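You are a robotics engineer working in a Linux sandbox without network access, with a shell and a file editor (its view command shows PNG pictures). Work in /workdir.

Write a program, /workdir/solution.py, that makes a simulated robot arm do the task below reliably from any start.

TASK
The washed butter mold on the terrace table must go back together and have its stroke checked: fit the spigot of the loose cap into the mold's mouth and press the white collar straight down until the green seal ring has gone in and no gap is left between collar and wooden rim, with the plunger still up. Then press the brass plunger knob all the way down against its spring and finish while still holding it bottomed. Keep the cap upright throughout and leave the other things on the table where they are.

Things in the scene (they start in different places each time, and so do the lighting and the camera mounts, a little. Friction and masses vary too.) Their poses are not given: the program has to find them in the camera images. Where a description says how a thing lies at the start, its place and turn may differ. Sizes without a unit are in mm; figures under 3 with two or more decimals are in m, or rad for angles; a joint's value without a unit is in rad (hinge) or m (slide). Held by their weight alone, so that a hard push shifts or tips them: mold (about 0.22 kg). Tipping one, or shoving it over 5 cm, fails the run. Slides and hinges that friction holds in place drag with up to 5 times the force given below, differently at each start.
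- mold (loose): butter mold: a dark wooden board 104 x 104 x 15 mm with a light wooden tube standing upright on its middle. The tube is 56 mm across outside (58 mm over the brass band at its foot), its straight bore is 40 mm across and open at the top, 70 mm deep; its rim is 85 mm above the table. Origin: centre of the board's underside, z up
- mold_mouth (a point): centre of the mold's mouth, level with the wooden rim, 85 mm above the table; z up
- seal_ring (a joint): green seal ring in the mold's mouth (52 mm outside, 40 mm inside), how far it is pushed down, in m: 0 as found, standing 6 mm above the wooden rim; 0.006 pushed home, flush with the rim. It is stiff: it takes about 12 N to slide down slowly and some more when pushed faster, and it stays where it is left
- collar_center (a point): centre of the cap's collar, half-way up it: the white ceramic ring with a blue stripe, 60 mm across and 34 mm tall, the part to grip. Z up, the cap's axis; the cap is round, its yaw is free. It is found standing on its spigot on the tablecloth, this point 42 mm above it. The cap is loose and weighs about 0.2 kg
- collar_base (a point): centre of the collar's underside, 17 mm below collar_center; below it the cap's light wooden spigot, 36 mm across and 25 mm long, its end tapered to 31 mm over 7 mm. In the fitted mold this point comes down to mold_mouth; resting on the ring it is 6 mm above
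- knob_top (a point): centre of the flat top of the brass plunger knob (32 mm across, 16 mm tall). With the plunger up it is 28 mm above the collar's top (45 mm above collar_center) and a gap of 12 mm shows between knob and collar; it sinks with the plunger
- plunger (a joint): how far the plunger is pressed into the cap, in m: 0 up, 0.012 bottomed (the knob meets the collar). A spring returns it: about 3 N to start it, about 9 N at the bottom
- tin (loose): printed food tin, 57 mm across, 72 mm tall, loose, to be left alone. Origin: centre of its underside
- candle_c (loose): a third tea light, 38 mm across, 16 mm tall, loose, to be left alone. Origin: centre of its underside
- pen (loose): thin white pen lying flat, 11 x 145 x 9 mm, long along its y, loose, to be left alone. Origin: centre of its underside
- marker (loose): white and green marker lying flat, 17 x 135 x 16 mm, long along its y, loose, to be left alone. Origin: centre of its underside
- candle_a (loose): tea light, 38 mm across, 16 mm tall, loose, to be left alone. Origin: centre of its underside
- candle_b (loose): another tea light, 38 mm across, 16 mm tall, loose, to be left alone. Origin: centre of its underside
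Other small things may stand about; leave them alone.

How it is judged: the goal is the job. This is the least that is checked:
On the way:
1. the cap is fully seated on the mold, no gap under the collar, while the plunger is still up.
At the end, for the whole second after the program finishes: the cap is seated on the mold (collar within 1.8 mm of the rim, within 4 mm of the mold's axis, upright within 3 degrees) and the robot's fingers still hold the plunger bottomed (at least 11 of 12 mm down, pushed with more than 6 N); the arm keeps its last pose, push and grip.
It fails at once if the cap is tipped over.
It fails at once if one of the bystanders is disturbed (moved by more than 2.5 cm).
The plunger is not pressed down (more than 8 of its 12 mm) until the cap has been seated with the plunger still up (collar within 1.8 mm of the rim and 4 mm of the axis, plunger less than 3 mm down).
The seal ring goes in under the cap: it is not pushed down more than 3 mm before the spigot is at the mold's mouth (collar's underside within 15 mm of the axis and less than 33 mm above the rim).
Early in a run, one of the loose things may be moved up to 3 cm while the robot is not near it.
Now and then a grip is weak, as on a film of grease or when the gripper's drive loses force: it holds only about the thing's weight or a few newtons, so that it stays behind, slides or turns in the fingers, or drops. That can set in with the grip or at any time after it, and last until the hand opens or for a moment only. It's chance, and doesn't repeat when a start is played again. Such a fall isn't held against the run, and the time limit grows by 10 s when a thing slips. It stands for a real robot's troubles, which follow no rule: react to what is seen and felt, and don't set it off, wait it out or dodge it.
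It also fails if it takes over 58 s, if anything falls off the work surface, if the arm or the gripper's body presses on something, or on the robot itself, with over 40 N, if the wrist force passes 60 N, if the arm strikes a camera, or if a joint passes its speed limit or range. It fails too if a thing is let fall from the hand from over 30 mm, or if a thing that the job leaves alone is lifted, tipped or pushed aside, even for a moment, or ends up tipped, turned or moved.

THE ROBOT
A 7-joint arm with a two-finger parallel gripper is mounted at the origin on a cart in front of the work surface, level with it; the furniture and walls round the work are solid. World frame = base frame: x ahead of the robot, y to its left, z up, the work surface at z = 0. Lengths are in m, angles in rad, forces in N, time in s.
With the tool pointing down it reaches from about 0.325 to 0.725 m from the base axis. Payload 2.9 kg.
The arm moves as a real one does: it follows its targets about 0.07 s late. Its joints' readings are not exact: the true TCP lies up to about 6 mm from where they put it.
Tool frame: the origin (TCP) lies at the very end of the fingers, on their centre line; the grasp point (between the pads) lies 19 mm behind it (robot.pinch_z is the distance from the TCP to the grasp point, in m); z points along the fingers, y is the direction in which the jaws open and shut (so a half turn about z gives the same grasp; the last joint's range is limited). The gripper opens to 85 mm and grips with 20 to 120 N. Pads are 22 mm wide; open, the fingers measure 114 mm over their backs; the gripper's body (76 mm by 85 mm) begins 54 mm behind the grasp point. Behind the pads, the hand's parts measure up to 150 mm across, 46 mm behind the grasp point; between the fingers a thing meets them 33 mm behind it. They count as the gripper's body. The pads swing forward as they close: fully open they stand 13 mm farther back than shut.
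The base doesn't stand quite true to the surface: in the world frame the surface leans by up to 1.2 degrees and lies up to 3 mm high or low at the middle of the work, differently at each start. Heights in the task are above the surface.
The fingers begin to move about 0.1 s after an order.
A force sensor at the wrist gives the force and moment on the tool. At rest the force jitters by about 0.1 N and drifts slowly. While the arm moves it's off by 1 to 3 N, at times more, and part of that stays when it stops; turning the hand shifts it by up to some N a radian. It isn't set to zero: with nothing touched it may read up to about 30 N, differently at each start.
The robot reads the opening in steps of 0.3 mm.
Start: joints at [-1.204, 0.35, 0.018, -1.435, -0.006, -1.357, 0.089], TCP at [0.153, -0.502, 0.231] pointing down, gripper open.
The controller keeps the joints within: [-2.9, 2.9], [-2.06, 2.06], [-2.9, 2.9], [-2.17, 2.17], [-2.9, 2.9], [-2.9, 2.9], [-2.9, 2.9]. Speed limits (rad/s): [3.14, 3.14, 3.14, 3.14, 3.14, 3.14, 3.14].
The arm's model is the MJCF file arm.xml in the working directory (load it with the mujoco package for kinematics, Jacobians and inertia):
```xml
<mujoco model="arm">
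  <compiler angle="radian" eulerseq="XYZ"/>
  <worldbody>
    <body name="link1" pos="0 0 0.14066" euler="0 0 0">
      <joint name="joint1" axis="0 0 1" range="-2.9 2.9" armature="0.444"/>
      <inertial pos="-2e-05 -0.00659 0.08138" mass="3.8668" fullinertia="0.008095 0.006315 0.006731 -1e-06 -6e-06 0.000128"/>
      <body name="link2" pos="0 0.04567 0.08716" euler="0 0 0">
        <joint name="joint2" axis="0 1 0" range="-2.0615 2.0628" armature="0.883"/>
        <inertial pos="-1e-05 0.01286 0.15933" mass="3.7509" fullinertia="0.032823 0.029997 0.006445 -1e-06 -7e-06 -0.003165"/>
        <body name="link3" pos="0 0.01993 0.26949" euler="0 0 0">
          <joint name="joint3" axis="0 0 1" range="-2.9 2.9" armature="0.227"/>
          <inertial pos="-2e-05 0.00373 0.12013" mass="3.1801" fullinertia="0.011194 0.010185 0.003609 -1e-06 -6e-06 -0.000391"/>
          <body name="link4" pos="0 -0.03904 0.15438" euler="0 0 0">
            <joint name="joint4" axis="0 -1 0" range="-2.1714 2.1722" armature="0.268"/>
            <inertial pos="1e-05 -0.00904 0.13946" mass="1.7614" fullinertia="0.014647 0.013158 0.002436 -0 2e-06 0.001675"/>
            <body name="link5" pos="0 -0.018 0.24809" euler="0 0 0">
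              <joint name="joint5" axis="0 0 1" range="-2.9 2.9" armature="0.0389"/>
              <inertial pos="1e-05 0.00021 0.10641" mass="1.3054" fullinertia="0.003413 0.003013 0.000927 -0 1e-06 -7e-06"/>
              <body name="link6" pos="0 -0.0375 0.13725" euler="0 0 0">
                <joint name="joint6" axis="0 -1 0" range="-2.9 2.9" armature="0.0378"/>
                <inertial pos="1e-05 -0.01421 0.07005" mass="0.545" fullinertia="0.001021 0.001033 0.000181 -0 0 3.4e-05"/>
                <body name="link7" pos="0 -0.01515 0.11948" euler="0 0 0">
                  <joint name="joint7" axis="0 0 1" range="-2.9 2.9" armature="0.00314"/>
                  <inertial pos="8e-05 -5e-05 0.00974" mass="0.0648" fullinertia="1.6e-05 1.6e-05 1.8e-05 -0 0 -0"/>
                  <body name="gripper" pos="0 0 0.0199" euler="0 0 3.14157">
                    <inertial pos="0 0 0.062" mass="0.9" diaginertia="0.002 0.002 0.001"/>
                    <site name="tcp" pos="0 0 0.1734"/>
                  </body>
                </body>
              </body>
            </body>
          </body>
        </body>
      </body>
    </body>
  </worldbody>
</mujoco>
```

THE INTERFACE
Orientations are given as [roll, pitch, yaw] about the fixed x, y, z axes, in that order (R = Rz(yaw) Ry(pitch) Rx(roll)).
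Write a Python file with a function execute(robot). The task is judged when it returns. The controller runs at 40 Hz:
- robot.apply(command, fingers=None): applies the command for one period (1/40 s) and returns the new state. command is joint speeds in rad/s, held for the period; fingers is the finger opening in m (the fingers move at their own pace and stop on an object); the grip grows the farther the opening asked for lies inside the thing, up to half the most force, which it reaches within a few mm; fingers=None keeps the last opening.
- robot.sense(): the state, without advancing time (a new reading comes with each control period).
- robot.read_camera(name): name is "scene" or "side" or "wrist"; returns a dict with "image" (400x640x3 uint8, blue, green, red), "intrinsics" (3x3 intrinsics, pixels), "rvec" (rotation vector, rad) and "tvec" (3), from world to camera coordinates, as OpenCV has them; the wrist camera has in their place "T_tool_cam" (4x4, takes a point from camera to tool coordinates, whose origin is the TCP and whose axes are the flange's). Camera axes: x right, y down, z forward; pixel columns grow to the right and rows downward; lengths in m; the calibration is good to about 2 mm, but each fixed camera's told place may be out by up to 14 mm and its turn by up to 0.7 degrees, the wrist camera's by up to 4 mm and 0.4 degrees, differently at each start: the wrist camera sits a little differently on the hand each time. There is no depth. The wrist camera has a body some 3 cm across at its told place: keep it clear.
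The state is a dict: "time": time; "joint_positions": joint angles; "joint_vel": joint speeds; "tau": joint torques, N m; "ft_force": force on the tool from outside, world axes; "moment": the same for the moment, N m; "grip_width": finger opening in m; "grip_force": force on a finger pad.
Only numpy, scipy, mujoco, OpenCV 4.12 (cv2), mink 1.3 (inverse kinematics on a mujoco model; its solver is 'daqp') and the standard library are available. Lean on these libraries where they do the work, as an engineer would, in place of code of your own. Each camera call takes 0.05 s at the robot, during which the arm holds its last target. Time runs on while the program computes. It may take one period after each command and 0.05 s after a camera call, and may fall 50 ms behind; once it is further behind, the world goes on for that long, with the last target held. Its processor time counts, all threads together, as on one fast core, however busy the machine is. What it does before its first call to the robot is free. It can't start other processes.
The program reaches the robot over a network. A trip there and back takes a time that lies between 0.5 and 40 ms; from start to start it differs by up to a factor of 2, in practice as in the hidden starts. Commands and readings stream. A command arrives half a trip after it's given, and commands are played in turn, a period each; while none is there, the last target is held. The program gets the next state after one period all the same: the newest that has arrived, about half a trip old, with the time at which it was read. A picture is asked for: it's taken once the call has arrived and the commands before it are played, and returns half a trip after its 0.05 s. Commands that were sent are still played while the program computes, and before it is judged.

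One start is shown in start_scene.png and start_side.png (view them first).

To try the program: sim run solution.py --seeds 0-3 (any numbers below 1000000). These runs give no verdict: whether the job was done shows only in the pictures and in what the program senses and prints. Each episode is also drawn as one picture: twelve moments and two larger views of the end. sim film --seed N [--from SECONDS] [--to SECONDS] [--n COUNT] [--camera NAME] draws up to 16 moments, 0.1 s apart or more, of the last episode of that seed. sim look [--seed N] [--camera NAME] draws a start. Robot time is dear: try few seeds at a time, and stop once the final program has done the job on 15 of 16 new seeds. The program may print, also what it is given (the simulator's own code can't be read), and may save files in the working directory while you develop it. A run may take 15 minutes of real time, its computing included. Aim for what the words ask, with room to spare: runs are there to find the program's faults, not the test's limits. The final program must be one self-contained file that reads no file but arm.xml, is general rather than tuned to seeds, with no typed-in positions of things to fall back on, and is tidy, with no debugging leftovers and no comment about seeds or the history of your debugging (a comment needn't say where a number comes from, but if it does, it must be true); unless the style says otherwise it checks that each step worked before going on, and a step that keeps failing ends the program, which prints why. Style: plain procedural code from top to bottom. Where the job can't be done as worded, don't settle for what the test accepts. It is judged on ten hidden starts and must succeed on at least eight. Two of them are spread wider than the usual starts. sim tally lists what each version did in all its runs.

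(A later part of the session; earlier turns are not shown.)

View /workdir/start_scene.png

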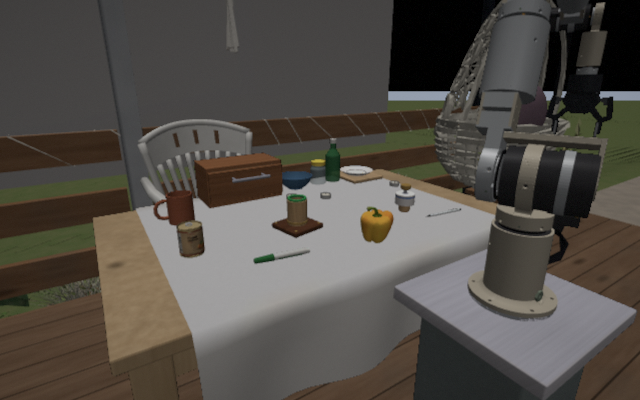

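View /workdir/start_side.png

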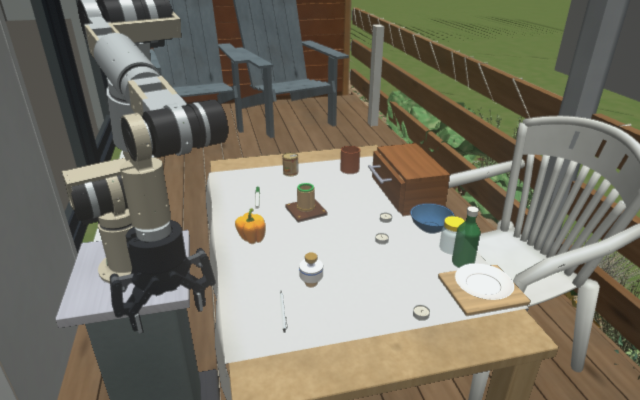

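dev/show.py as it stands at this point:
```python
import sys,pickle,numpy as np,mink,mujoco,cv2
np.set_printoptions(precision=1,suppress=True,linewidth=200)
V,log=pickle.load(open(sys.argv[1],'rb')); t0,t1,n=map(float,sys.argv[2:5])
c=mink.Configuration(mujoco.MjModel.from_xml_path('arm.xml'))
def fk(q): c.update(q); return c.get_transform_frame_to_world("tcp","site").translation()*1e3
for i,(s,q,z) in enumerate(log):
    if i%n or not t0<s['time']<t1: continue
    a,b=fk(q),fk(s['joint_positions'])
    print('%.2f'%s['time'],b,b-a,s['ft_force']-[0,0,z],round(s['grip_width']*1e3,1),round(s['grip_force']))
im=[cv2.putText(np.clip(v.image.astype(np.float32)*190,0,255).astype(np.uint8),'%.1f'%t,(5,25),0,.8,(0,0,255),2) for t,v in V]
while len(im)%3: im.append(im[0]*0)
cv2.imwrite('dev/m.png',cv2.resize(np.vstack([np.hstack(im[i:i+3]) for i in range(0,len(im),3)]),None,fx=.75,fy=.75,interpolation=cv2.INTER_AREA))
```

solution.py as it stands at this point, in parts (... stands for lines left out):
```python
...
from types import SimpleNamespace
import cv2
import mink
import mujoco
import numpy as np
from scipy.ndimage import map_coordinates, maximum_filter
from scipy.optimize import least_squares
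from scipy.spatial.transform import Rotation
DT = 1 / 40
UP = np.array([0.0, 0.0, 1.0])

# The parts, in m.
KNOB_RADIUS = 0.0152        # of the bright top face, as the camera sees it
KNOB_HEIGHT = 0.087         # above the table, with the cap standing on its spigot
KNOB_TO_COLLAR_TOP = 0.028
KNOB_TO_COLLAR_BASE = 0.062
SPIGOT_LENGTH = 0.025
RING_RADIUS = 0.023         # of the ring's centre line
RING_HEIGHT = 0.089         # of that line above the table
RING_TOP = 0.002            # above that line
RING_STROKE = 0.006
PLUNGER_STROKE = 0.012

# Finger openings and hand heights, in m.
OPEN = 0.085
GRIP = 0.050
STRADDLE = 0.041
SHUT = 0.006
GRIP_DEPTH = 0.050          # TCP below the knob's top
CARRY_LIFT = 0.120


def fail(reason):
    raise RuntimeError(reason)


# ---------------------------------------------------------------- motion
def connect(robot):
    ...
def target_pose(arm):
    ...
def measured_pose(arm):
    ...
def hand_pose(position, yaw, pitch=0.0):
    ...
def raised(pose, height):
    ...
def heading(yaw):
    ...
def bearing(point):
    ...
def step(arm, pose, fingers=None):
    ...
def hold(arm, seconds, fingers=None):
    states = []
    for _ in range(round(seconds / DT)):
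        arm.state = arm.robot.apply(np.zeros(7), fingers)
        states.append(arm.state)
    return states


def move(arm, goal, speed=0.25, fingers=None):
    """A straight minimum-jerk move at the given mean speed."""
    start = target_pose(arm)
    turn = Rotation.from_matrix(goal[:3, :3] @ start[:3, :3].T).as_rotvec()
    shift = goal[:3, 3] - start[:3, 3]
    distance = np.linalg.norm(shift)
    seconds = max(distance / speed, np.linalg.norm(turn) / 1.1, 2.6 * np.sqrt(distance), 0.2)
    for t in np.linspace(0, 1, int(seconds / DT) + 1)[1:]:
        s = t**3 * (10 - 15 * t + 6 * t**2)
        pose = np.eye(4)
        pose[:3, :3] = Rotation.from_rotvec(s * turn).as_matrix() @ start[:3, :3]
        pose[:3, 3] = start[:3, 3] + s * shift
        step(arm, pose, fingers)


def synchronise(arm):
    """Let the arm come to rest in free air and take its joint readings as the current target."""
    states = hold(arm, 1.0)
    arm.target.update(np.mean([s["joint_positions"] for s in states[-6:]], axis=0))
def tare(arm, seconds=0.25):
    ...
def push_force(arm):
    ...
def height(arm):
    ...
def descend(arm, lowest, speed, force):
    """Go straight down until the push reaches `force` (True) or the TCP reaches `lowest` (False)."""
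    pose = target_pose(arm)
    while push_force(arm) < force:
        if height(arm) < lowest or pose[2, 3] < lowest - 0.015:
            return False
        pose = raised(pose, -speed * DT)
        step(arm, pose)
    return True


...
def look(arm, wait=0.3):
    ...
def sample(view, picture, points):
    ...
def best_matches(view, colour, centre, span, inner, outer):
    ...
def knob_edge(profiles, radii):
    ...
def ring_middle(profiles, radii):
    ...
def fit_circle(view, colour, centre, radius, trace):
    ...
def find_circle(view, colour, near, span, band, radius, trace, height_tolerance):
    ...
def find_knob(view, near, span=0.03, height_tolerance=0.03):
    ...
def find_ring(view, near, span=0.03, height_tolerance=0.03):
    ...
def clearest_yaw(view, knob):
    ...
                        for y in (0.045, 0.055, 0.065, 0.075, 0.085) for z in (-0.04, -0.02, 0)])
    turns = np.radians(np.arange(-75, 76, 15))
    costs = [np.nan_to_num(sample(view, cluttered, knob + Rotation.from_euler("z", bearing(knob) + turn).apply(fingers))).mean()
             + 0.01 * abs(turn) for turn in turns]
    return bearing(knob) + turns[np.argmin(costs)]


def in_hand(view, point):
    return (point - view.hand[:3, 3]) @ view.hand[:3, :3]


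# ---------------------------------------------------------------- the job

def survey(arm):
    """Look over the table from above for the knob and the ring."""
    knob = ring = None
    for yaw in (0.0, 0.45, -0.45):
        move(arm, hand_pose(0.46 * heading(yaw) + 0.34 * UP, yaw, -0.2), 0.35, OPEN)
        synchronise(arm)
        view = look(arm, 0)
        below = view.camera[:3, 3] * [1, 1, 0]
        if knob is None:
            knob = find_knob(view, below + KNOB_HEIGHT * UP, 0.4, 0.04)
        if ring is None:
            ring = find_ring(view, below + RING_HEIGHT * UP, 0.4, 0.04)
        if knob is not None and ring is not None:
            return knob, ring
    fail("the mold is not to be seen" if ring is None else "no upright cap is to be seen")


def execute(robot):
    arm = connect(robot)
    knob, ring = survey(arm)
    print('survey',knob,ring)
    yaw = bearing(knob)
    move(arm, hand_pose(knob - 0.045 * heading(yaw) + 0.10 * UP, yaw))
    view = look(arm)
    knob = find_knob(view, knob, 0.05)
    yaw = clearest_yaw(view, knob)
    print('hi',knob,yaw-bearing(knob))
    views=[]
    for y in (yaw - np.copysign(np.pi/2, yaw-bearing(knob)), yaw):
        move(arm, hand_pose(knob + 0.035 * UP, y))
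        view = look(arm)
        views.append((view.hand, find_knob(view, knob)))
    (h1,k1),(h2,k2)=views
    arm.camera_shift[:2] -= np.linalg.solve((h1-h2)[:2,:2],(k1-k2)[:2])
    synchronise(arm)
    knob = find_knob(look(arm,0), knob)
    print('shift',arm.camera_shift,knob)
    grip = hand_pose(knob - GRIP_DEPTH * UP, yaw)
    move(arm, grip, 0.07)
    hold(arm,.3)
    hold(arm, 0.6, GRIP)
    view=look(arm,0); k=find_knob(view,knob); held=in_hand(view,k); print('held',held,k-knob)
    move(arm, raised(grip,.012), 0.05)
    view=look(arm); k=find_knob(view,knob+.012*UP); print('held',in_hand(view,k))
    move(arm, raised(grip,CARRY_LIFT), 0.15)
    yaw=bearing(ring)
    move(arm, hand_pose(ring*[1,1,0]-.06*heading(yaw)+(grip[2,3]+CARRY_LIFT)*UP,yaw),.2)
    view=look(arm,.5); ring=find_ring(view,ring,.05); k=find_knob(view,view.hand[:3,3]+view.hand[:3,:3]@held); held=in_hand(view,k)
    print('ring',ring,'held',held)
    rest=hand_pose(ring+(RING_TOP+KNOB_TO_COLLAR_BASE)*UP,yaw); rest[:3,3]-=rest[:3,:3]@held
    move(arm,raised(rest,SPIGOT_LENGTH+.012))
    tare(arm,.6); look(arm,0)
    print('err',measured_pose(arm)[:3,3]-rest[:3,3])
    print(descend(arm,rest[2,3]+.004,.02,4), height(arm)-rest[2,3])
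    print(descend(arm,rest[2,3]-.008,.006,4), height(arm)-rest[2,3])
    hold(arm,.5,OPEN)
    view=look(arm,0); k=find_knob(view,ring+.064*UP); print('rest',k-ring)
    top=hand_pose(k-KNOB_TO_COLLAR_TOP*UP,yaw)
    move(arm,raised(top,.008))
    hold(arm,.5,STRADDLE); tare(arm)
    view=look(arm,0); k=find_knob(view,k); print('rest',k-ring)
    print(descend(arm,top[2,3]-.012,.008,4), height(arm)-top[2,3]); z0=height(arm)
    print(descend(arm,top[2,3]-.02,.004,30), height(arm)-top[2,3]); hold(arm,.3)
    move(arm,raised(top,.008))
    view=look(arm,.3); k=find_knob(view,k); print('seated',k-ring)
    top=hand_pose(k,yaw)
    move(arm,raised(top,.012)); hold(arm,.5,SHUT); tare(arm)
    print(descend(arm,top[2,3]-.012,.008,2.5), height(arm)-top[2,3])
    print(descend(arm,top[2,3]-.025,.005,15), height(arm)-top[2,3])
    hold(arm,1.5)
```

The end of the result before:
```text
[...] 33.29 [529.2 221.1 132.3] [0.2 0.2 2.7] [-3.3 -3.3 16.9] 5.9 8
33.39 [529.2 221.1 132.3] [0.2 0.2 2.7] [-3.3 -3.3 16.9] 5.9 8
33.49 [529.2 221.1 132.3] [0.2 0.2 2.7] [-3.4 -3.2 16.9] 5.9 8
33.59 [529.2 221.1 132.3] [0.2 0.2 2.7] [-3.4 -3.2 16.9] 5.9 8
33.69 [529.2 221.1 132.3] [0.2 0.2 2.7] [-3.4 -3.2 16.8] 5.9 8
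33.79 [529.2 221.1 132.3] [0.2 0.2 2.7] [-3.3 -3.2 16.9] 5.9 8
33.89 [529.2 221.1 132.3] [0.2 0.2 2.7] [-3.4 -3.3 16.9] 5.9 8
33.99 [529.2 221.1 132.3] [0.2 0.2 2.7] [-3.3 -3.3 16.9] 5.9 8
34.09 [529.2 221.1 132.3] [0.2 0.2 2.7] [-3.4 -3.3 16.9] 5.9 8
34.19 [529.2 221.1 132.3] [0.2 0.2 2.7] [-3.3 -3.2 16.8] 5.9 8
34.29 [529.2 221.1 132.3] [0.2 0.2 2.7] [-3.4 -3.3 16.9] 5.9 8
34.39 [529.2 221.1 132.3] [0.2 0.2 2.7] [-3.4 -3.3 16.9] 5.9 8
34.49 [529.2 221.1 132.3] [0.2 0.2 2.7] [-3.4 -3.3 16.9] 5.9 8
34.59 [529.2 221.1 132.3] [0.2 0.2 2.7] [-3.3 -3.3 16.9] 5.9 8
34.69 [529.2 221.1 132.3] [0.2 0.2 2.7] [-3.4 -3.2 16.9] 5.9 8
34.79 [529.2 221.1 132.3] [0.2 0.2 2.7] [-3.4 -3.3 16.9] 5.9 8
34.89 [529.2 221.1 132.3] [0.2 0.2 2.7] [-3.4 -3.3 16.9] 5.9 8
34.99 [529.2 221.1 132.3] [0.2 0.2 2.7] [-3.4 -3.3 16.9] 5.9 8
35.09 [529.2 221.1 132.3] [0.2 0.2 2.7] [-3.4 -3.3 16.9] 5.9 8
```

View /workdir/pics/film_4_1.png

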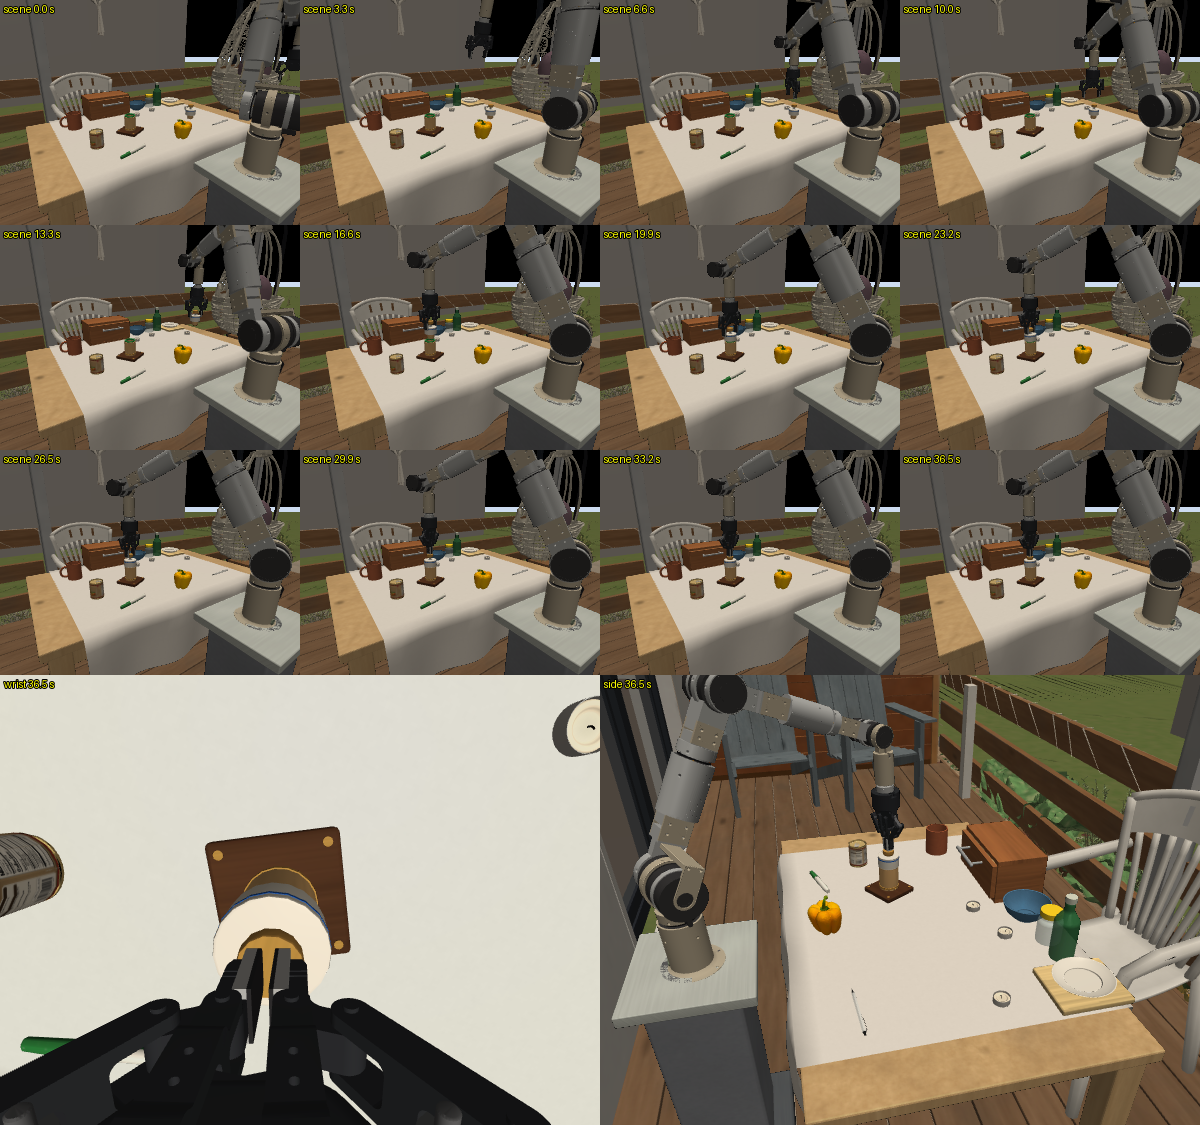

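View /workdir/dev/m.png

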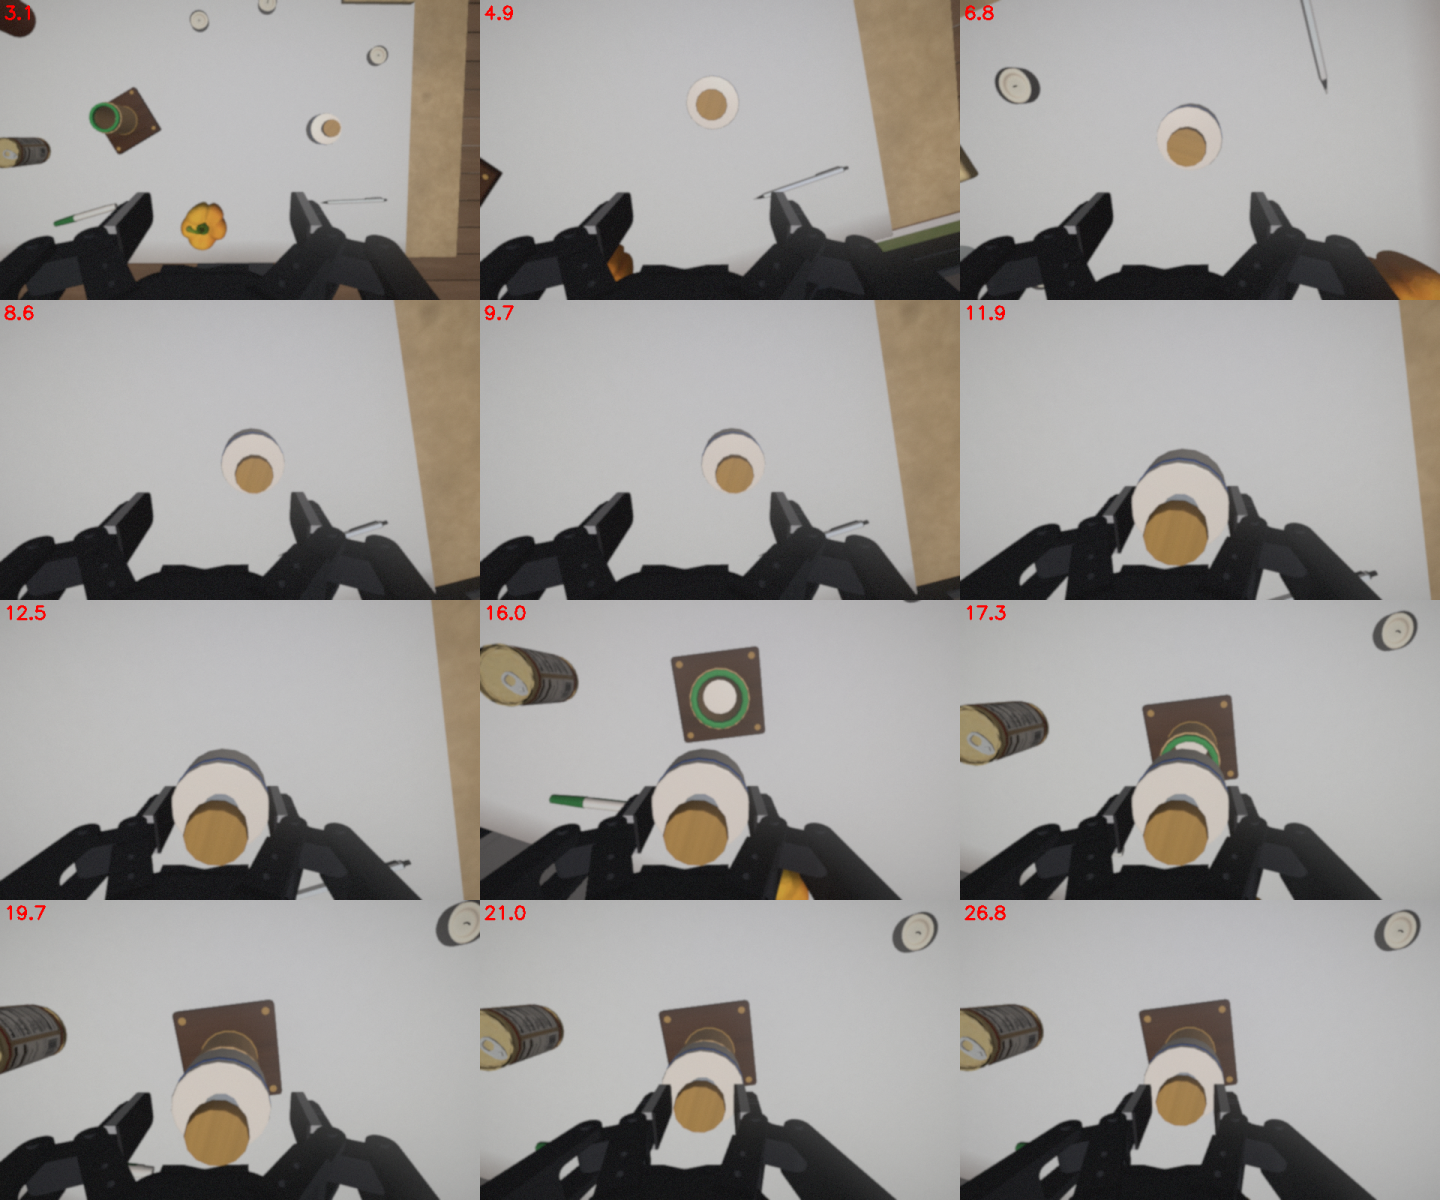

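```bash
cd /workdir; python - <<'E'
s=open('solution.py').read()
s=s[:s.index('def survey(arm)')]
s=s.replace('''CARRY_LIFT = 0.120
''','''TEST_LIFT = 0.010
CARRY_LIFT = 0.120

# Pushes, in N.
TOUCH = 4.0
MOST_PUSH = 50.0
HOLD_PUSH = 18.0
''')
s=s.replace("RING_TOP = 0.002            # above that line","RING_TOP = 0.004            # above that line")
s=s.replace("lowest - 0.015","lowest - 0.020")
s=s.replace('''def move(arm, goal, speed=0.25, fingers=None):
    """A straight minimum-jerk move at the given mean speed."""''','''def move(arm, goal, speed=0.25, fingers=None, as_long_as=None):
    """A straight minimum-jerk move at the given mean speed; False if `as_long_as` cut it short."""''')
s=s.replace('''        step(arm, pose, fingers)


def synchronise''','''        step(arm, pose, fingers)
        if as_long_as is not None and not as_long_as(arm):
            return False
    return True


def synchronise''')
s+='''def survey(arm):
    """Look over the table from above for the knob and the ring."""
    knob = ring = None
    for yaw in (0.0, 0.45, -0.45):
        move(arm, hand_pose(0.46 * heading(yaw) + 0.34 * UP, yaw, -0.2), 0.35, OPEN)
        synchronise(arm)
        view = look(arm, 0)
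        below = view.camera[:3, 3] * [1, 1, 0]
        if knob is None:
            knob = find_knob(view, below + KNOB_HEIGHT * UP, 0.4, 0.04)
        if ring is None:
            ring = find_ring(view, below + RING_HEIGHT * UP, 0.4, 0.04)
        if knob is not None and ring is not None:
            return knob, ring
    fail("no upright cap is to be seen" if knob is None else "the mold is not to be seen")


def see_knob(arm, near, wait=0.3):
    """Where the knob is now, and the view that shows it."""
    for _ in range(3):
        view = look(arm, wait)
        knob = find_knob(view, near, 0.05)
        if knob is not None:
            return knob, view
    fail("the cap is not upright where it should be")


def approach_cap(arm, knob):
    """Hover over the cap, with the fingers turned away from its neighbours."""
    move(arm, hand_pose(knob - 0.045 * heading(bearing(knob)) + 0.10 * UP, bearing(knob)))
    knob, view = see_knob(arm, knob)
    return knob, clearest_yaw(view, knob)


def calibrate_camera(arm, knob, yaw):
    """Two views of the knob a quarter turn apart show how far the camera sits from its told place."""
    across = yaw - np.copysign(np.pi / 2, yaw - bearing(knob))
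    for _ in range(3):
        move(arm, hand_pose(knob + 0.035 * UP, across))
        first, first_view = see_knob(arm, knob)
        move(arm, hand_pose(knob + 0.035 * UP, yaw))
        synchronise(arm)
        second, second_view = see_knob(arm, first, 0)
        error = np.linalg.solve((first_view.hand - second_view.hand)[:2, :2], (first - second)[:2])
        stayed_put = np.linalg.norm((second - knob)[:2]) < 0.006
        knob = second
        if stayed_put and np.linalg.norm(error) < 0.009:
            arm.camera_shift[:2] -= error
            return second - second_view.hand[:3, :2] @ error
    fail("the views of the cap do not agree")


def holds_collar(arm):
    return 0.052 < arm.state["grip_width"] < 0.064


def see_held_knob(arm, held, wait=0.3):
    """The knob's place in the hand, or None if it is gone, and the view."""
    view = look(arm, wait)
    knob = find_knob(view, view.hand[:3, 3] + view.hand[:3, :3] @ held)
    return None if knob is None else in_hand(view, knob), view


def pick_cap(arm, knob, yaw):
    """Grip the collar and try the grip with a short lift. The knob's place in the hand, or None."""
    move(arm, hand_pose(knob - (GRIP_DEPTH - 0.012) * UP, yaw), 0.08)
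    knob, _ = see_knob(arm, knob, 0.2)
    grip = hand_pose(knob - GRIP_DEPTH * UP, yaw)
    move(arm, grip, 0.03)
    hold(arm, 0.2)
    hold(arm, 0.5, GRIP)
    held, _ = see_held_knob(arm, -GRIP_DEPTH * UP, 0)
    print('grip',held,arm.state['grip_width'],arm.state['grip_force'])
    if held is not None and holds_collar(arm):
        move(arm, raised(grip, TEST_LIFT), 0.03)
        lifted, _ = see_held_knob(arm, held, 0.25)
        print('lift',lifted,arm.state['grip_width'],arm.state['grip_force'])
        if lifted is not None and np.linalg.norm(lifted - held) < 0.0015 and arm.state["grip_force"] > 20:
            return lifted
        slid = 0.0 if lifted is None else np.clip(lifted[2] - held[2], 0, TEST_LIFT)
        move(arm, raised(grip, slid), 0.03)
        hold(arm, 0.3)
    hold(arm, 0.5, OPEN)
    move(arm, hand_pose(knob + 0.035 * UP, yaw), 0.15)
    return None


def place_cap(arm, ring, held):
    """Carry the cap over, lower its spigot into the mouth and rest it on the ring. The ring's place, or None."""
    pose = raised(target_pose(arm), CARRY_LIFT - TEST_LIFT)
    yaw = bearing(ring)
    beside = hand_pose(ring * [1, 1, 0] - 0.06 * heading(yaw) + pose[2, 3] * UP, yaw)
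    if not move(arm, pose, 0.12, as_long_as=holds_collar):
        return None
    for _ in range(3):
        if not move(arm, beside, 0.2, as_long_as=holds_collar):
            return None
        held, view = see_held_knob(arm, held, 0.5)
        if held is None:
            return None
        seen = find_ring(view, ring, 0.05)
        print('ring',seen,'held',held,arm.state['grip_force'])
        if seen is None:
            beside[:3, 3] -= 0.02 * heading(yaw)
            continue
        ring = seen
        rest = hand_pose(ring + (RING_TOP + KNOB_TO_COLLAR_BASE) * UP, yaw)
        rest[:3, 3] -= rest[:3, :3] @ held
        above = raised(rest, SPIGOT_LENGTH + 0.012)
        move(arm, above, 0.1)
        tare(arm, 0.5)
        print('err',measured_pose(arm)[:3,3]-rest[:3,3])
        if not descend(arm, rest[2, 3] + 0.008, 0.02, TOUCH):
            descend(arm, rest[2, 3] - 0.008, 0.008, TOUCH)
        print('rest',height(arm)-rest[2,3],arm.state['ft_force'])
        if height(arm) < rest[2, 3] + 0.006:
            return ring
        print("The spigot caught on the mouth; aiming again.")
        move(arm, raised(above, 0.01), 0.05)
    fail("the spigot does not go into the mouth")


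def fit_cap(arm):
    """Get the cap from the table on to the ring. The ring's place."""
    knob, ring = survey(arm)
    knob, yaw = approach_cap(arm, knob)
    knob = calibrate_camera(arm, knob, yaw)
    print('cal',knob,yaw-bearing(knob),arm.camera_shift,arm.state['time'])
    for _ in range(4):
        held = pick_cap(arm, knob, yaw)
        if held is None:
            print("The grip did not hold; gripping again.")
            knob, _ = see_knob(arm, knob)
            move(arm, hand_pose(knob + 0.035 * UP, yaw))
            continue
        placed = place_cap(arm, ring, held)
        if placed is not None:
            return placed
        print("The cap slipped from the hand; looking for it.")
        knob, ring = survey(arm)
        knob, yaw = approach_cap(arm, knob)
        move(arm, hand_pose(knob + 0.035 * UP, yaw))
    fail("the cap keeps slipping")


def seat_cap(arm, ring):
    """Push the collar home with a fingertip on each side of the knob. The knob's place."""
    yaw = bearing(ring)
    hold(arm, 0.5, OPEN)
    loose = ring + (RING_TOP + KNOB_TO_COLLAR_BASE) * UP
    knob, _ = see_knob(arm, loose, 0)
    if np.linalg.norm(knob - loose) > 0.009:
        fail("the cap does not stand in the mouth")
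    clear = hand_pose(knob - (KNOB_TO_COLLAR_TOP - 0.008) * UP, yaw)
    move(arm, clear)
    hold(arm, 0.3, STRADDLE)
    loose, _ = see_knob(arm, knob, 0.1)
    for _ in range(2):
        tare(arm, 0.15)
        if not descend(arm, clear[2, 3] - 0.028, 0.012, TOUCH):
            fail("the fingers missed the collar")
        touched = height(arm)
        descend(arm, touched - RING_STROKE / 2, 0.006, MOST_PUSH)
        drag = push_force(arm)
        stopped = descend(arm, touched - 2 * RING_STROKE, 0.006, min(drag + 16, MOST_PUSH))
        hold(arm, 0.2)
        print('seat',touched-clear[2,3],touched-height(arm),drag,push_force(arm))
        move(arm, clear, 0.04)
        knob, _ = see_knob(arm, knob)
        print('knob',loose-ring,knob-ring)
        gap = min(knob[2] - loose[2] + RING_STROKE, knob[2] - ring[2] - RING_TOP - KNOB_TO_COLLAR_BASE + RING_STROKE)
        if stopped and gap < 0.0015:
            return knob
    fail("a gap stays under the collar")


def press_plunger(arm, knob):
    """Push the knob to the end of its stroke with the shut fingers and stay there."""
    above = hand_pose(knob + 0.010 * UP, bearing(knob))
    for _ in range(2):
        move(arm, above)
        hold(arm, 0.4, SHUT)
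        tare(arm, 0.2)
        if not descend(arm, knob[2] - 0.012, 0.012, 2.5):
            continue
        touched = height(arm)
        bottomed = descend(arm, touched - PLUNGER_STROKE - 0.005, 0.008, HOLD_PUSH)
        hold(arm, 0.5)
        stroke = touched - height(arm)
        if bottomed and stroke > PLUNGER_STROKE - 0.003 and push_force(arm) > 0.75 * HOLD_PUSH:
            print(f"Cap seated; plunger held down {1e3 * stroke:.1f} mm with {push_force(arm):.0f} N.")
            return
    fail("the plunger does not go to the bottom")


def execute(robot):
    arm = connect(robot)
    try:
        ring = fit_cap(arm)
        knob = seat_cap(arm, ring)
        press_plunger(arm, knob)
    except RuntimeError as reason:
        print(f"Stopped: {reason}.")
'''
open('solution.py','w').write(s)
E
cat solution.py dev/wrap.py > dev_run.py; sim run dev_run.py --seeds 12-17
```

```text
seed 12: ran (31.96 s, 0.48 s of it while the program computed)
  peaks (forces smoothed over 0.04 s; joint_speed as a share of its limit): {'wrist_N': 30.11, 'joint_speed': 0.67}
  printed:
    cal [ 0.531  -0.1312  0.0911] -0.0003882920023021985 [-0.0024  0.      0.    ] 9.475
    grip [ 0.0004  0.0003 -0.0491] 0.057224000000000004 64.39216807237244
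    lift [ 0.0004  0.0003 -0.049 ] 0.057224000000000004 64.1276359630865
    ring [0.4158 0.2143 0.0875] held [ 0.0008  0.0003 -0.0498] 64.18765026362962
    err [0.     0.0001 0.0368]
    rest 0.00026864296502882024 [ 4.5674 10.4184  0.8639]
    seat -0.01339715193797969 0.006357336403598646 10.318787403632333 29.46137881417065
    knob [-0.0003  0.0007  0.0657] [-0.0002  0.0011  0.0599]
    Cap seated; plunger held down 12.2 mm with 21 N.
    after 1s: push [21.1, 21.1, 21.1, 21.0, 21.0]
    dev/log_7647434.pkl
seed 13: ran (32.35 s, 0.35 s of it while the program computed)
  peaks (forces smoothed over 0.04 s; joint_speed as a share of its limit): {'wrist_N': 27.97, 'joint_speed': 0.67}
  printed:
    cal [ 0.5626 -0.1319  0.0852] -0.004204998250667891 [-0.001  -0.0025  0.    ] 9.3833
    grip [ 0.0005  0.0001 -0.0494] 0.057535 64.15678711565761
    lift [ 0.0007  0.0001 -0.0496] 0.057535 64.25045595197844
    ring [0.5892 0.2433 0.0882] held [ 0.0005  0.0001 -0.0493] 64.32411456729824
    err [-0.0006  0.0004  0.0367]
    rest 0.0001252010211736515 [ 1.1334 16.8086  7.2624]
    seat -0.012081759383118923 0.0064337791467271865 10.054062109602093 27.30988859886498
    knob [0.0019 0.0002 0.0655] [0.0023 0.0002 0.0596]
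    Cap seated; plunger held down 12.4 mm with 20 N.
    after 1s: push [19.9, 19.9, 19.9, 19.9, 19.9]
    dev/log_1971086.pkl
seed 14: ran (32.39 s, 0.39 s of it while the program computed)
  peaks (forces smoothed over 0.04 s; joint_speed as a share of its limit): {'wrist_N': 28.97, 'joint_speed': 0.66}
  printed:
    cal [ 0.5566 -0.185   0.0872] -0.0005247666058592615 [ 0.0008 -0.0009  0.    ] 9.5
    grip [ 0.0004  0.0005 -0.0495] 0.057535 64.9689755092038
    lift [ 0.0006  0.0006 -0.0497] 0.057535 64.31508310790264
    ring [0.5939 0.2432 0.0868] held [ 0.0003  0.0005 -0.0494] 64.38572935712273
    err [ 0.0003 -0.0007  0.0367]
    rest -0.002522922792369847 [ 5.6817  4.6743 -0.4186]
    seat -0.010389752747804876 0.006250375586751483 9.95568113775413 27.915963282888193
    knob [0.0002 0.0008 0.0636] [-0.      0.0006  0.0577]
    Cap seated; plunger held down 12.2 mm with 21 N.
    after 1s: push [20.8, 20.8, 20.8, 20.7, 20.8]
    dev/log_14512824.pkl
seed 15: ran (31.17 s, 0.42 s of it while the program computed)
  peaks (forces smoothed over 0.04 s; joint_speed as a share of its limit): {'wrist_N': 28.6, 'joint_speed': 0.66}
  printed:
    cal [0.5045 0.0942 0.0852] 0.007264959781246583 [-0.0013  0.0035  0.    ] 9.45
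    grip [ 0.0005  0.0011 -0.0494] 0.057224000000000004 66.1387251393171
    lift [ 0.0006  0.0011 -0.0496] 0.057224000000000004 65.04699981873273
    ring [ 0.4398 -0.1081  0.0833] held [ 0.001   0.0012 -0.0501] 65.04272228907212
    err [ 0.0002 -0.0001  0.037 ]
    rest 0.0005290884626654169 [-3.5586 -1.5368  6.8292]
    seat -0.013288459512925038 0.0063661239811027 10.274030776366207 28.277560279236614
    knob [ 0.0001 -0.0001  0.0664] [ 0.0006 -0.0001  0.0606]
    Cap seated; plunger held down 12.4 mm with 21 N.
    after 1s: push [21.1, 21.0, 21.0, 21.0, 21.1]
    dev/log_4252914.pkl
seed 16: ran (36.19 s, 0.19 s of it while the program computed)
  peaks (forces smoothed over 0.04 s; joint_speed as a share of its limit): {'wrist_N': 28.36, 'joint_speed': 0.68}
  printed:
    cal [ 0.6378 -0.1185  0.0908] -0.04373913129826201 [ 0.0015 -0.      0.    ] 13.6833
    grip [-0.0001 -0.0004 -0.0499] 0.057535 64.39801622422237
    lift [-0.0001 -0.0003 -0.0499] 0.057535 64.25353230675171
    ring [0.4235 0.172  0.091 ] held [ 0.0002 -0.0003 -0.0506] 64.31750167921365
    err [0.0008 0.0006 0.0369]
    rest 0.0003708289986855129 [6.807 1.915 8.073]
    seat -0.01307549658460952 0.00626751364789066 9.839929734448681 26.509338182746877
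    knob [0.0005 0.0005 0.066 ] [0.0006 0.0011 0.0601]
    Cap seated; plunger held down 12.2 mm with 21 N.
    after 1s: push [21.1, 21.0, 21.1, 21.1, 21.1]
    dev/log_13393880.pkl
seed 17: ran (32.76 s, 0.23 s of it while the program computed)
  peaks (forces smoothed over 0.04 s; joint_speed as a share of its limit): {'wrist_N': 29.04, 'joint_speed': 0.66}
  printed:
    cal [0.4965 0.2678 0.0943] 0.26218903466760063 [-0.0046  0.      0.    ] 9.2417
    grip [ 0.0002  0.0005 -0.0491] 0.057224000000000004 63.984381429618225
    lift [-0.      0.0004 -0.0487] 0.057224000000000004 64.1247837136325
    ring [ 0.4642 -0.2105  0.0856] held [ 0.0003  0.0004 -0.0492] 64.17197480681352
    err [0.0001 0.0002 0.0368]
    rest 0.000268150860511851 [ 9.5875  0.348  -0.7536]
    seat -0.014329900744622953 0.006398926793281939 10.276721160814482 28.573002770382267
    knob [ 0.0009 -0.0011  0.0668] [ 0.0012 -0.0013  0.0611]
    Cap seated; plunger held down 12.3 mm with 21 N.
    after 1s: push [21.0, 21.1, 21.1, 21.0, 21.0]
    dev/log_8537076.pkl
seed 12 drawn, picture: /workdir/pics/film_10_12.png
seed 13 drawn, picture: /workdir/pics/film_10_13.png
seed 14 drawn, picture: /workdir/pics/film_10_14.png
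seed 15 drawn, picture: /workdir/pics/film_10_15.png
seed 16 drawn, picture: /workdir/pics/film_10_16.png
seed 17 drawn, picture: /workdir/pics/film_10_17.png
6 run
```

```bash
cd /workdir; python dev/show.py dev/log_8537076.pkl 0 0 4; cat > dev/t.py <<'E'
import sys,pickle,glob; sys.path.insert(0,'.')
from solution import *
np.set_printoptions(precision=2,suppress=True,linewidth=200)
for f in sorted(glob.glob('dev/log_*.pkl')):
    V,log=pickle.load(open(f,'rb'))
    for t,v in V:
        s=min(log,key=lambda l:abs(l[0]['time']-t))[0]
        if not .052<s['grip_width']<.064: continue
        v.image=v.image.astype(np.float32)
        H=hand_pose([0,0,0],0); v.camera=H@np.linalg.inv(v.hand)@v.camera; v.hand=H
        k=find_knob(v,.05*UP)
        b,g,r=cv2.split(v.image); col=b-(r+g)/2
        a=np.radians(np.arange(-60,61,15)); d=np.arange(.028,.062,.0002)
        P=k+.03*np.c_[np.cos(a),np.sin(a),0*a][:,None]-d[:,None]*UP
        p=sample(v,col,P); w=np.clip(p-.5*p.max(1,keepdims=True),0,None)
        print(f,round(t,1),k*1e3,1e3*(w@d)/w.sum(1),p.max(1)[[0,4]])
E
python dev/t.py
```

View /workdir/dev/m.png

```text
dev/log_13393880.pkl 16.1 [ 0.01  0.28 50.08] [28.35 29.16 30.15 30.37 29.95 29.28 28.57 29.35 34.57] [0.1  0.15]
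dev/log_13393880.pkl 16.8 [-0.18  0.35 49.74] [28.5  29.38 30.48 30.7  30.29 29.37 28.92 28.93 34.36] [0.13 0.14]
dev/log_13393880.pkl 20.2 [ 0.23  0.28 50.63] [28.33 29.2  30.06 30.03 29.78 29.19 28.73 28.39 34.66] [0.11 0.14]
dev/log_14512824.pkl 11.9 [ 0.51 -0.53 49.64] [29.18 31.38 32.44 33.05 32.65 32.04 31.73 30.33 38.35] [0.13 0.15]
dev/log_14512824.pkl 12.6 [ 0.54 -0.54 49.58] [29.   31.14 32.34 32.84 32.73 31.97 31.54 30.95 38.22] [0.14 0.13]
dev/log_14512824.pkl 16.1 [ 0.4  -0.47 49.4 ] [29.35 31.8  32.84 33.14 33.14 32.44 31.53 31.03 39.04] [0.14 0.16]
dev/log_1971086.pkl 11.7 [ 0.54 -0.15 49.44] [28.36 28.66 29.18 29.7  29.4  29.1  28.61 28.65 34.43] [0.03 0.18]
dev/log_1971086.pkl 12.4 [ 0.49 -0.12 49.34] [28.69 28.77 29.22 29.67 29.46 29.26 28.64 29.   34.5 ] [0.04 0.18]
dev/log_1971086.pkl 15.7 [ 0.44 -0.12 49.24] [28.73 28.79 29.36 29.88 29.58 29.22 28.8  29.18 34.52] [0.03 0.18]
dev/log_2681386.pkl 11.9 [ 2.   -0.28 49.18] [38.66 28.18 28.36 28.58 28.44 28.24 28.08 45.63 32.53] [0.   0.19]
dev/log_2681386.pkl 12.5 [ 1.86 -0.36 48.98] [54.59 28.24 28.39 28.78 28.5  28.33 28.06 58.29 36.  ] [0.   0.18]
dev/log_2681386.pkl 16.0 [ 1.65 -0.33 48.79] [56.51 28.26 28.55 28.86 28.72 28.49 28.19 47.32 35.24] [0.01 0.18]
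dev/log_2681386.pkl 17.3 [ 1.84 -0.35 48.99] [  nan 28.23 28.4  28.72 28.56 28.35 28.1    nan 37.13] [-0.    0.17]
dev/log_4252914.pkl 11.8 [ 0.68 -1.16 49.65] [28.35 28.85 29.16 29.47 29.67 29.44 29.23 30.84 35.61] [0.04 0.15]
dev/log_4252914.pkl 12.5 [ 0.68 -1.16 49.6 ] [28.37 28.79 29.19 29.46 29.65 29.37 29.22 30.87 35.53] [0.04 0.16]
dev/log_4252914.pkl 15.2 [ 1.1  -1.26 50.24] [28.16 28.54 28.83 29.13 29.18 29.09 28.91 30.2  34.53] [0.01 0.2 ]
dev/log_7647434.pkl 11.8 [ 0.3  -0.23 48.96] [29.77 29.45 30.13 30.47 30.32 30.72 30.25 28.96 41.71] [0.1  0.23]
dev/log_7647434.pkl 12.5 [ 0.36 -0.26 48.95] [29.58 29.38 29.87 30.17 30.16 30.53 30.14 29.05 41.39] [0.1  0.24]
dev/log_7647434.pkl 15.8 [ 0.76 -0.29 49.83] [29.41 29.09 29.56 29.88 29.85 30.04 29.8  29.14 41.57] [0.07 0.22]
dev/log_8537076.pkl 11.6 [-0.05 -0.42 48.79] [30.23 28.26 28.72 29.11 29.57 29.67 29.81 29.34 39.67] [0.01 0.17]
dev/log_8537076.pkl 12.3 [ 0.22 -0.43 48.97] [32.47 28.13 28.39 28.73 29.15 29.06 29.38 28.91 39.97] [0.01 0.18]
dev/log_8537076.pkl 16.2 [ 0.41 -0.41 49.43] [36.34 28.16 28.47 28.68 28.9  28.93 28.95 28.91 41.43] [0.01 0.19]
/workdir/dev/t.py:16: RuntimeWarning: invalid value encountered in divide
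  print(f,round(t,1),k*1e3,1e3*(w@d)/w.sum(1),p.max(1)[[0,4]])
```

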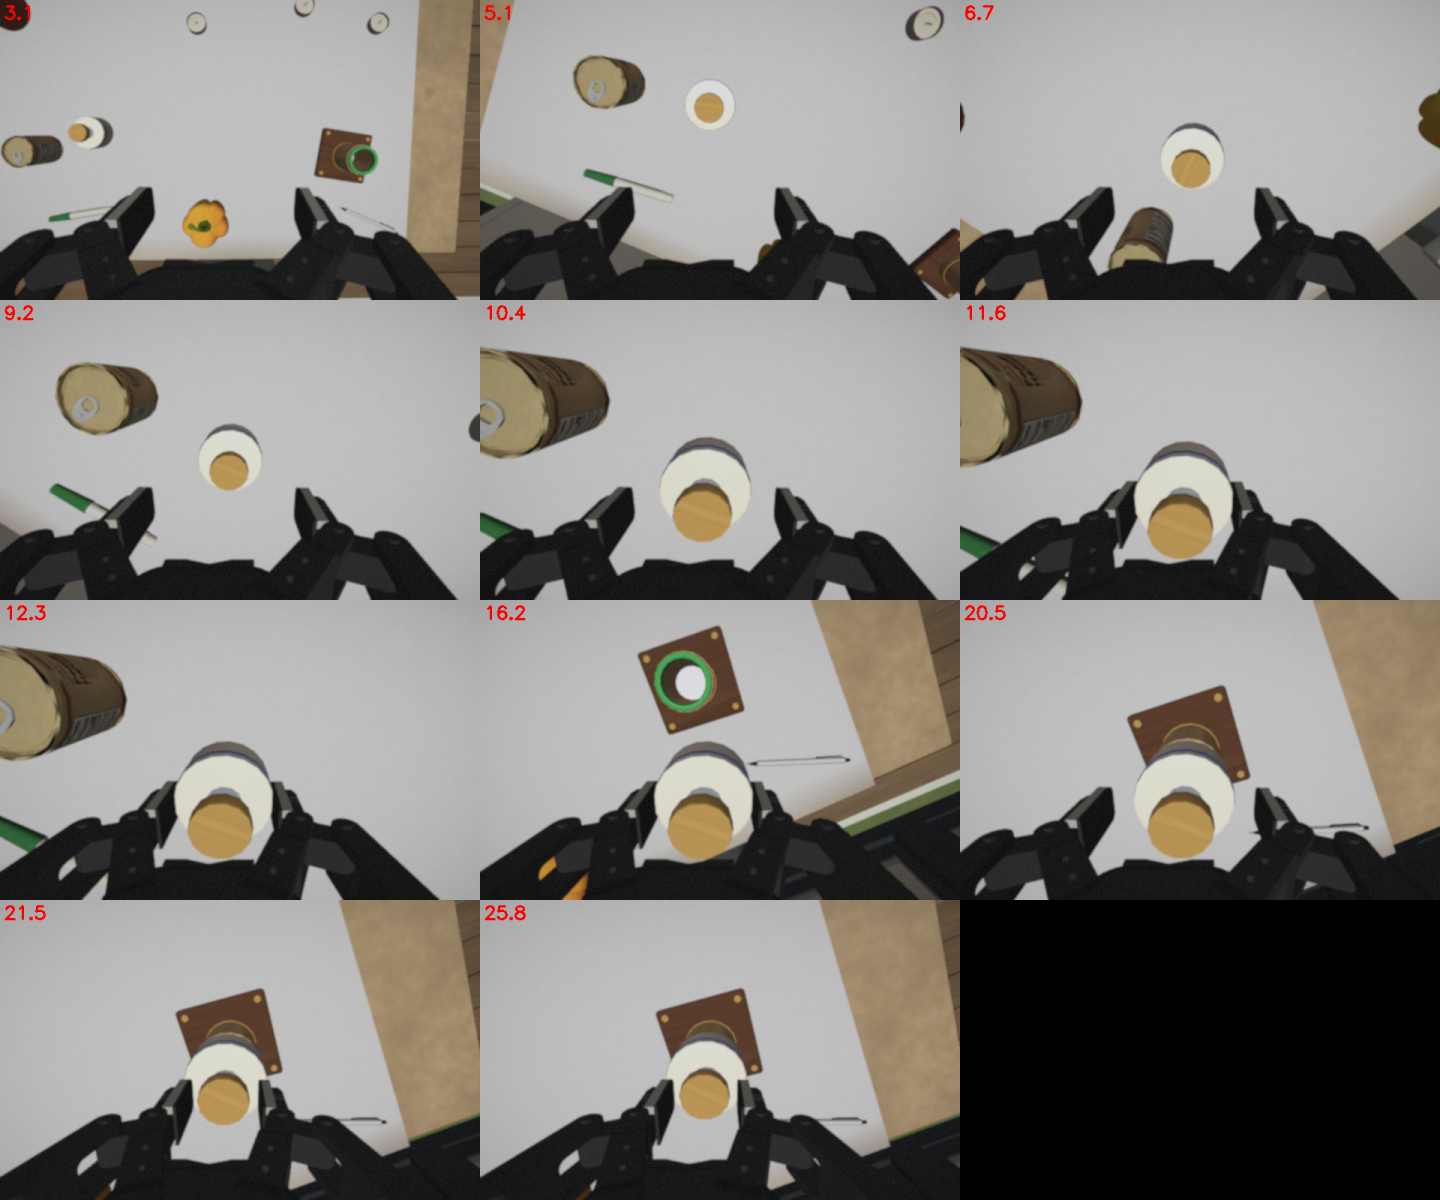

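```bash
cd /workdir; python - <<'E'
s=open('solution.py').read()
def rep(a,b):
    global s
    assert s.count(a)==1,a
    s=s.replace(a,b)
rep('''SPIGOT_LENGTH = 0.025
''','''KNOB_TO_STRIPE = 0.030
COLLAR_RADIUS = 0.030
SPIGOT_LENGTH = 0.025
''')
rep('''RING_TOP = 0.004            # above that line
''','''RING_TO_KNOB = 0.066        # from that line up to the knob's top, with the collar resting on the ring
''')
rep('KNOB_TO_COLLAR_BASE = 0.062\n','')
rep('''def in_hand(view, point):
    return (point - view.hand[:3, 3]) @ view.hand[:3, :3]
''','''def stripe_offset(view, knob):
    """How far along x the collar's blue stripe lies from where an upright cap would have it; None if unseen."""
    blue, green, red = cv2.split(view.image)
    offsets = np.arange(-0.012, 0.012, 0.0002)
    arc = knob - KNOB_TO_STRIPE * UP + COLLAR_RADIUS * np.array([heading(a) for a in np.linspace(-0.4, 0.4, 9)])
    profile = np.nan_to_num(sample(view, blue - (red + green) / 2, arc[:, None] + np.outer(offsets, heading(0)))).mean(axis=0)
    if profile.max() < 0.05:
        return None
    return np.average(offsets, weights=np.clip(profile - 0.5 * profile.max(), 0, None))


def find_held_cap(view, knob_in_hand):
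    """The knob's place in the hand and the hand's pitch that sets the cap upright; None if there is no cap."""
    mount = np.linalg.inv(view.hand) @ view.camera
    for pitch in (0.0, 0.25, -0.25):
        for _ in range(8):
            hand = hand_pose(np.zeros(3), 0.0, pitch)
            levelled = SimpleNamespace(image=view.image, intrinsics=view.intrinsics, camera=hand @ mount)
            knob = find_knob(levelled, hand[:3, :3] @ knob_in_hand)
            offset = None if knob is None else stripe_offset(levelled, knob)
            if offset is None:
                break
            if abs(offset) < 0.0002:
                return SimpleNamespace(knob=knob @ hand[:3, :3], pitch=pitch + offset / KNOB_TO_STRIPE)
            pitch += offset / KNOB_TO_STRIPE
    return None
''')
open('solution.py','w').write(s)
E
cat > dev/t.py <<'E'
import sys,pickle,glob,time; sys.path.insert(0,'.')
import solution as S
from solution import *
np.set_printoptions(precision=2,suppress=True,linewidth=200)
so=S.stripe_offset; tr=[]
def f(v,k):
    o=so(v,k); tr.append(None if o is None else round(float(o)*1e3,2)); return o
S.stripe_offset=f
for f in sorted(glob.glob('dev/log_*.pkl')):
    V,log=pickle.load(open(f,'rb'))
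    for i,(t,v) in enumerate(V):
        v.image=v.image.astype(np.float32)
        if i==0:
            b,g,r=cv2.split(v.image); col=np.minimum(r,g)-b; c=v.camera[:3,3]*[1,1,0]+.087*UP
            print(f,[(p[:2],round(float(sample(v,col,p[None])[0]),2),fit_circle(v,col,p,KNOB_RADIUS,knob_edge) is not None) for p in best_matches(v,col,c,.4,0,.0152)])
        s=min(log,key=lambda l:abs(l[0]['time']-t))[0]
        if not .052<s['grip_width']<.064 or t>15: continue
        h0=v.hand.copy()
        for d in (0,6,-6,15,-15,25):
            R=np.eye(4); R[:3,:3]=Rotation.from_euler('y',d,degrees=True).as_matrix(); P=np.eye(4); P[2,3]=-.014
            v.hand=h0@P@R@np.linalg.inv(P); tr.clear(); t0=time.time()
            h=find_held_cap(v,-.05*UP)
            print('  ',d,h and (h.knob*1e3,round(np.degrees(h.pitch),1)),tr,round(time.time()-t0,2))
        break
E
python dev/t.py
```

```text
dev/log_13393880.pkl [(array([ 0.63, -0.15]), 0.28, True), (array([0.55, 0.38]), 0.2, False), (array([0.57, 0.36]), 0.19, False), (array([0.42, 0.18]), 0.06, True), (array([0.2 , 0.29]), 0.08, False)]
dev/log_14512824.pkl [(array([0.3 , 0.06]), 0.39, False), (array([ 0.55, -0.18]), 0.24, True), (array([0.35, 0.07]), 0.47, False), (array([0.33, 0.08]), 0.2, False), (array([0.32, 0.03]), 0.38, False)]
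   0 (array([  1.09,   0.63, -50.48]), np.float64(1.4)) [0.77, -0.04] 0.04
   6 (array([  4.82,   0.64, -50.09]), np.float64(-4.6)) [5.4, -0.35, 0.05] 0.1
   -6 (array([ -2.85,   0.59, -50.17]), np.float64(7.4)) [4.33, -0.57, 0.13] 0.06
   15 (array([ 10.47,   0.64, -48.93]), np.float64(-13.6)) [0.43, -0.05] 0.11
   -15 (array([ -8.33,   0.65, -49.69]), np.float64(16.4)) [1.22, -0.15] 0.06
   25 None [] 0.1
dev/log_1971086.pkl [(array([ 0.56, -0.13]), 0.29, True), (array([0.3 , 0.06]), 0.48, False), (array([0.35, 0.07]), 0.5, False), (array([0.32, 0.03]), 0.41, False), (array([0.33, 0.08]), 0.26, False)]
   0 (array([  0.28,   0.1 , -49.09]), np.float64(-0.5)) [-0.3, 0.05] 0.04
   6 (array([  3.92,   0.08, -48.84]), np.float64(-6.5)) [4.37, -0.3, 0.05] 0.1
   -6 (array([ -3.27,   0.11, -49.13]), np.float64(5.5)) [3.03, -0.17] 0.04
   15 (array([  9.26,   0.08, -47.76]), np.float64(-15.4)) [-0.71, 0.13] 0.1
   -15 (array([ -8.85,   0.08, -47.86]), np.float64(14.6)) [0.12] 0.05
   25 None [] 0.11
dev/log_2681386.pkl [(array([0.3 , 0.06]), 0.48, False), (array([0.35, 0.07]), 0.53, False), (array([0.32, 0.03]), 0.45, False), (array([0.33, 0.08]), 0.29, False), (array([ 0.51, -0.17]), 0.19, True)]
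   0 (array([  1.11,   0.13, -47.89]), np.float64(-1.6)) [-1.03, 0.17] 0.04
   6 (array([  4.9 ,   0.16, -47.84]), np.float64(-7.8)) [3.78, -0.34, -0.04] 0.1
   -6 (array([ -2.28,   0.17, -48.14]), np.float64(4.4)) [2.4, -0.12] 0.03
   15 (array([ 10.15,   0.15, -46.7 ]), np.float64(-16.7)) [-1.5, 0.35, -0.12] 0.13
   -15 (array([ -7.7 ,   0.14, -47.05]), np.float64(13.4)) [-0.63, 0.13] 0.06
   25 None [] 0.09
dev/log_4252914.pkl [(array([0.51, 0.12]), 0.23, True), (array([0.56, 0.4 ]), 0.17, False), (array([ 0.7 , -0.31]), 0.14, False), (array([0.21, 0.31]), 0.09, False), (array([ 0.69, -0.11]), 0.05, True)]
   0 (array([  0.68,   1.16, -49.65]), np.float64(-0.3)) [-0.14] 0.02
   6 (array([  4.11,   1.07, -49.05]), np.float64(-6.1)) [4.76, -0.62, 0.16] 0.1
   -6 (array([ -3.21,   1.1 , -49.23]), np.float64(5.8)) [3.37, -0.38, 0.06] 0.06
   15 (array([  9.63,   1.09, -48.03]), np.float64(-15.2)) [-0.53, 0.07] 0.11
   -15 (array([ -8.61,   1.13, -48.49]), np.float64(14.8)) [0.32, -0.08] 0.06
   25 None [] 0.1
dev/log_7647434.pkl [(array([ 0.51, -0.14]), 0.32, True), (array([0.42, 0.22]), 0.07, True), (array([ 0.2 , -0.22]), 0.08, False), (array([ 0.65, -0.07]), 0.06, True), (array([ 0.7 , -0.33]), 0.14, False)]
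   0 (array([  0.3 ,   0.23, -48.96]), np.float64(0.2)) [0.12] 0.02
   6 (array([  4.05,   0.25, -48.86]), np.float64(-5.8)) [4.46, 0.0] 0.08
   -6 (array([ -3.29,   0.23, -48.94]), np.float64(6.2)) [3.44, -0.26, 0.04] 0.05
   15 (array([  9.42,   0.25, -47.75]), np.float64(-14.9)) [-0.34, 0.06] 0.1
   -15 (array([ -8.66,   0.27, -48.14]), np.float64(15.1)) [0.51, -0.08] 0.06
   25 None [] 0.1
dev/log_8537076.pkl [(array([0.5 , 0.27]), 0.33, True), (array([0.31, 0.06]), 0.52, False), (array([0.35, 0.07]), 0.55, False), (array([0.33, 0.03]), 0.47, False), (array([0.33, 0.08]), 0.31, False)]
   0 (array([ -0.05,   0.42, -48.79]), np.float64(-0.4)) [-0.2] 0.02
   6 (array([  3.51,   0.4 , -48.35]), np.float64(-6.7)) [3.83, 0.17] 0.11
   -6 (array([ -3.64,   0.42, -48.4 ]), np.float64(5.2)) [2.58, 0.13] 0.04
   15 (array([  9.1 ,   0.46, -47.67]), np.float64(-15.6)) [-0.49, -0.2] 0.1
   -15 (array([ -8.92,   0.44, -47.65]), np.float64(14.2)) [-0.08] 0.04
   25 None [] 0.1
```

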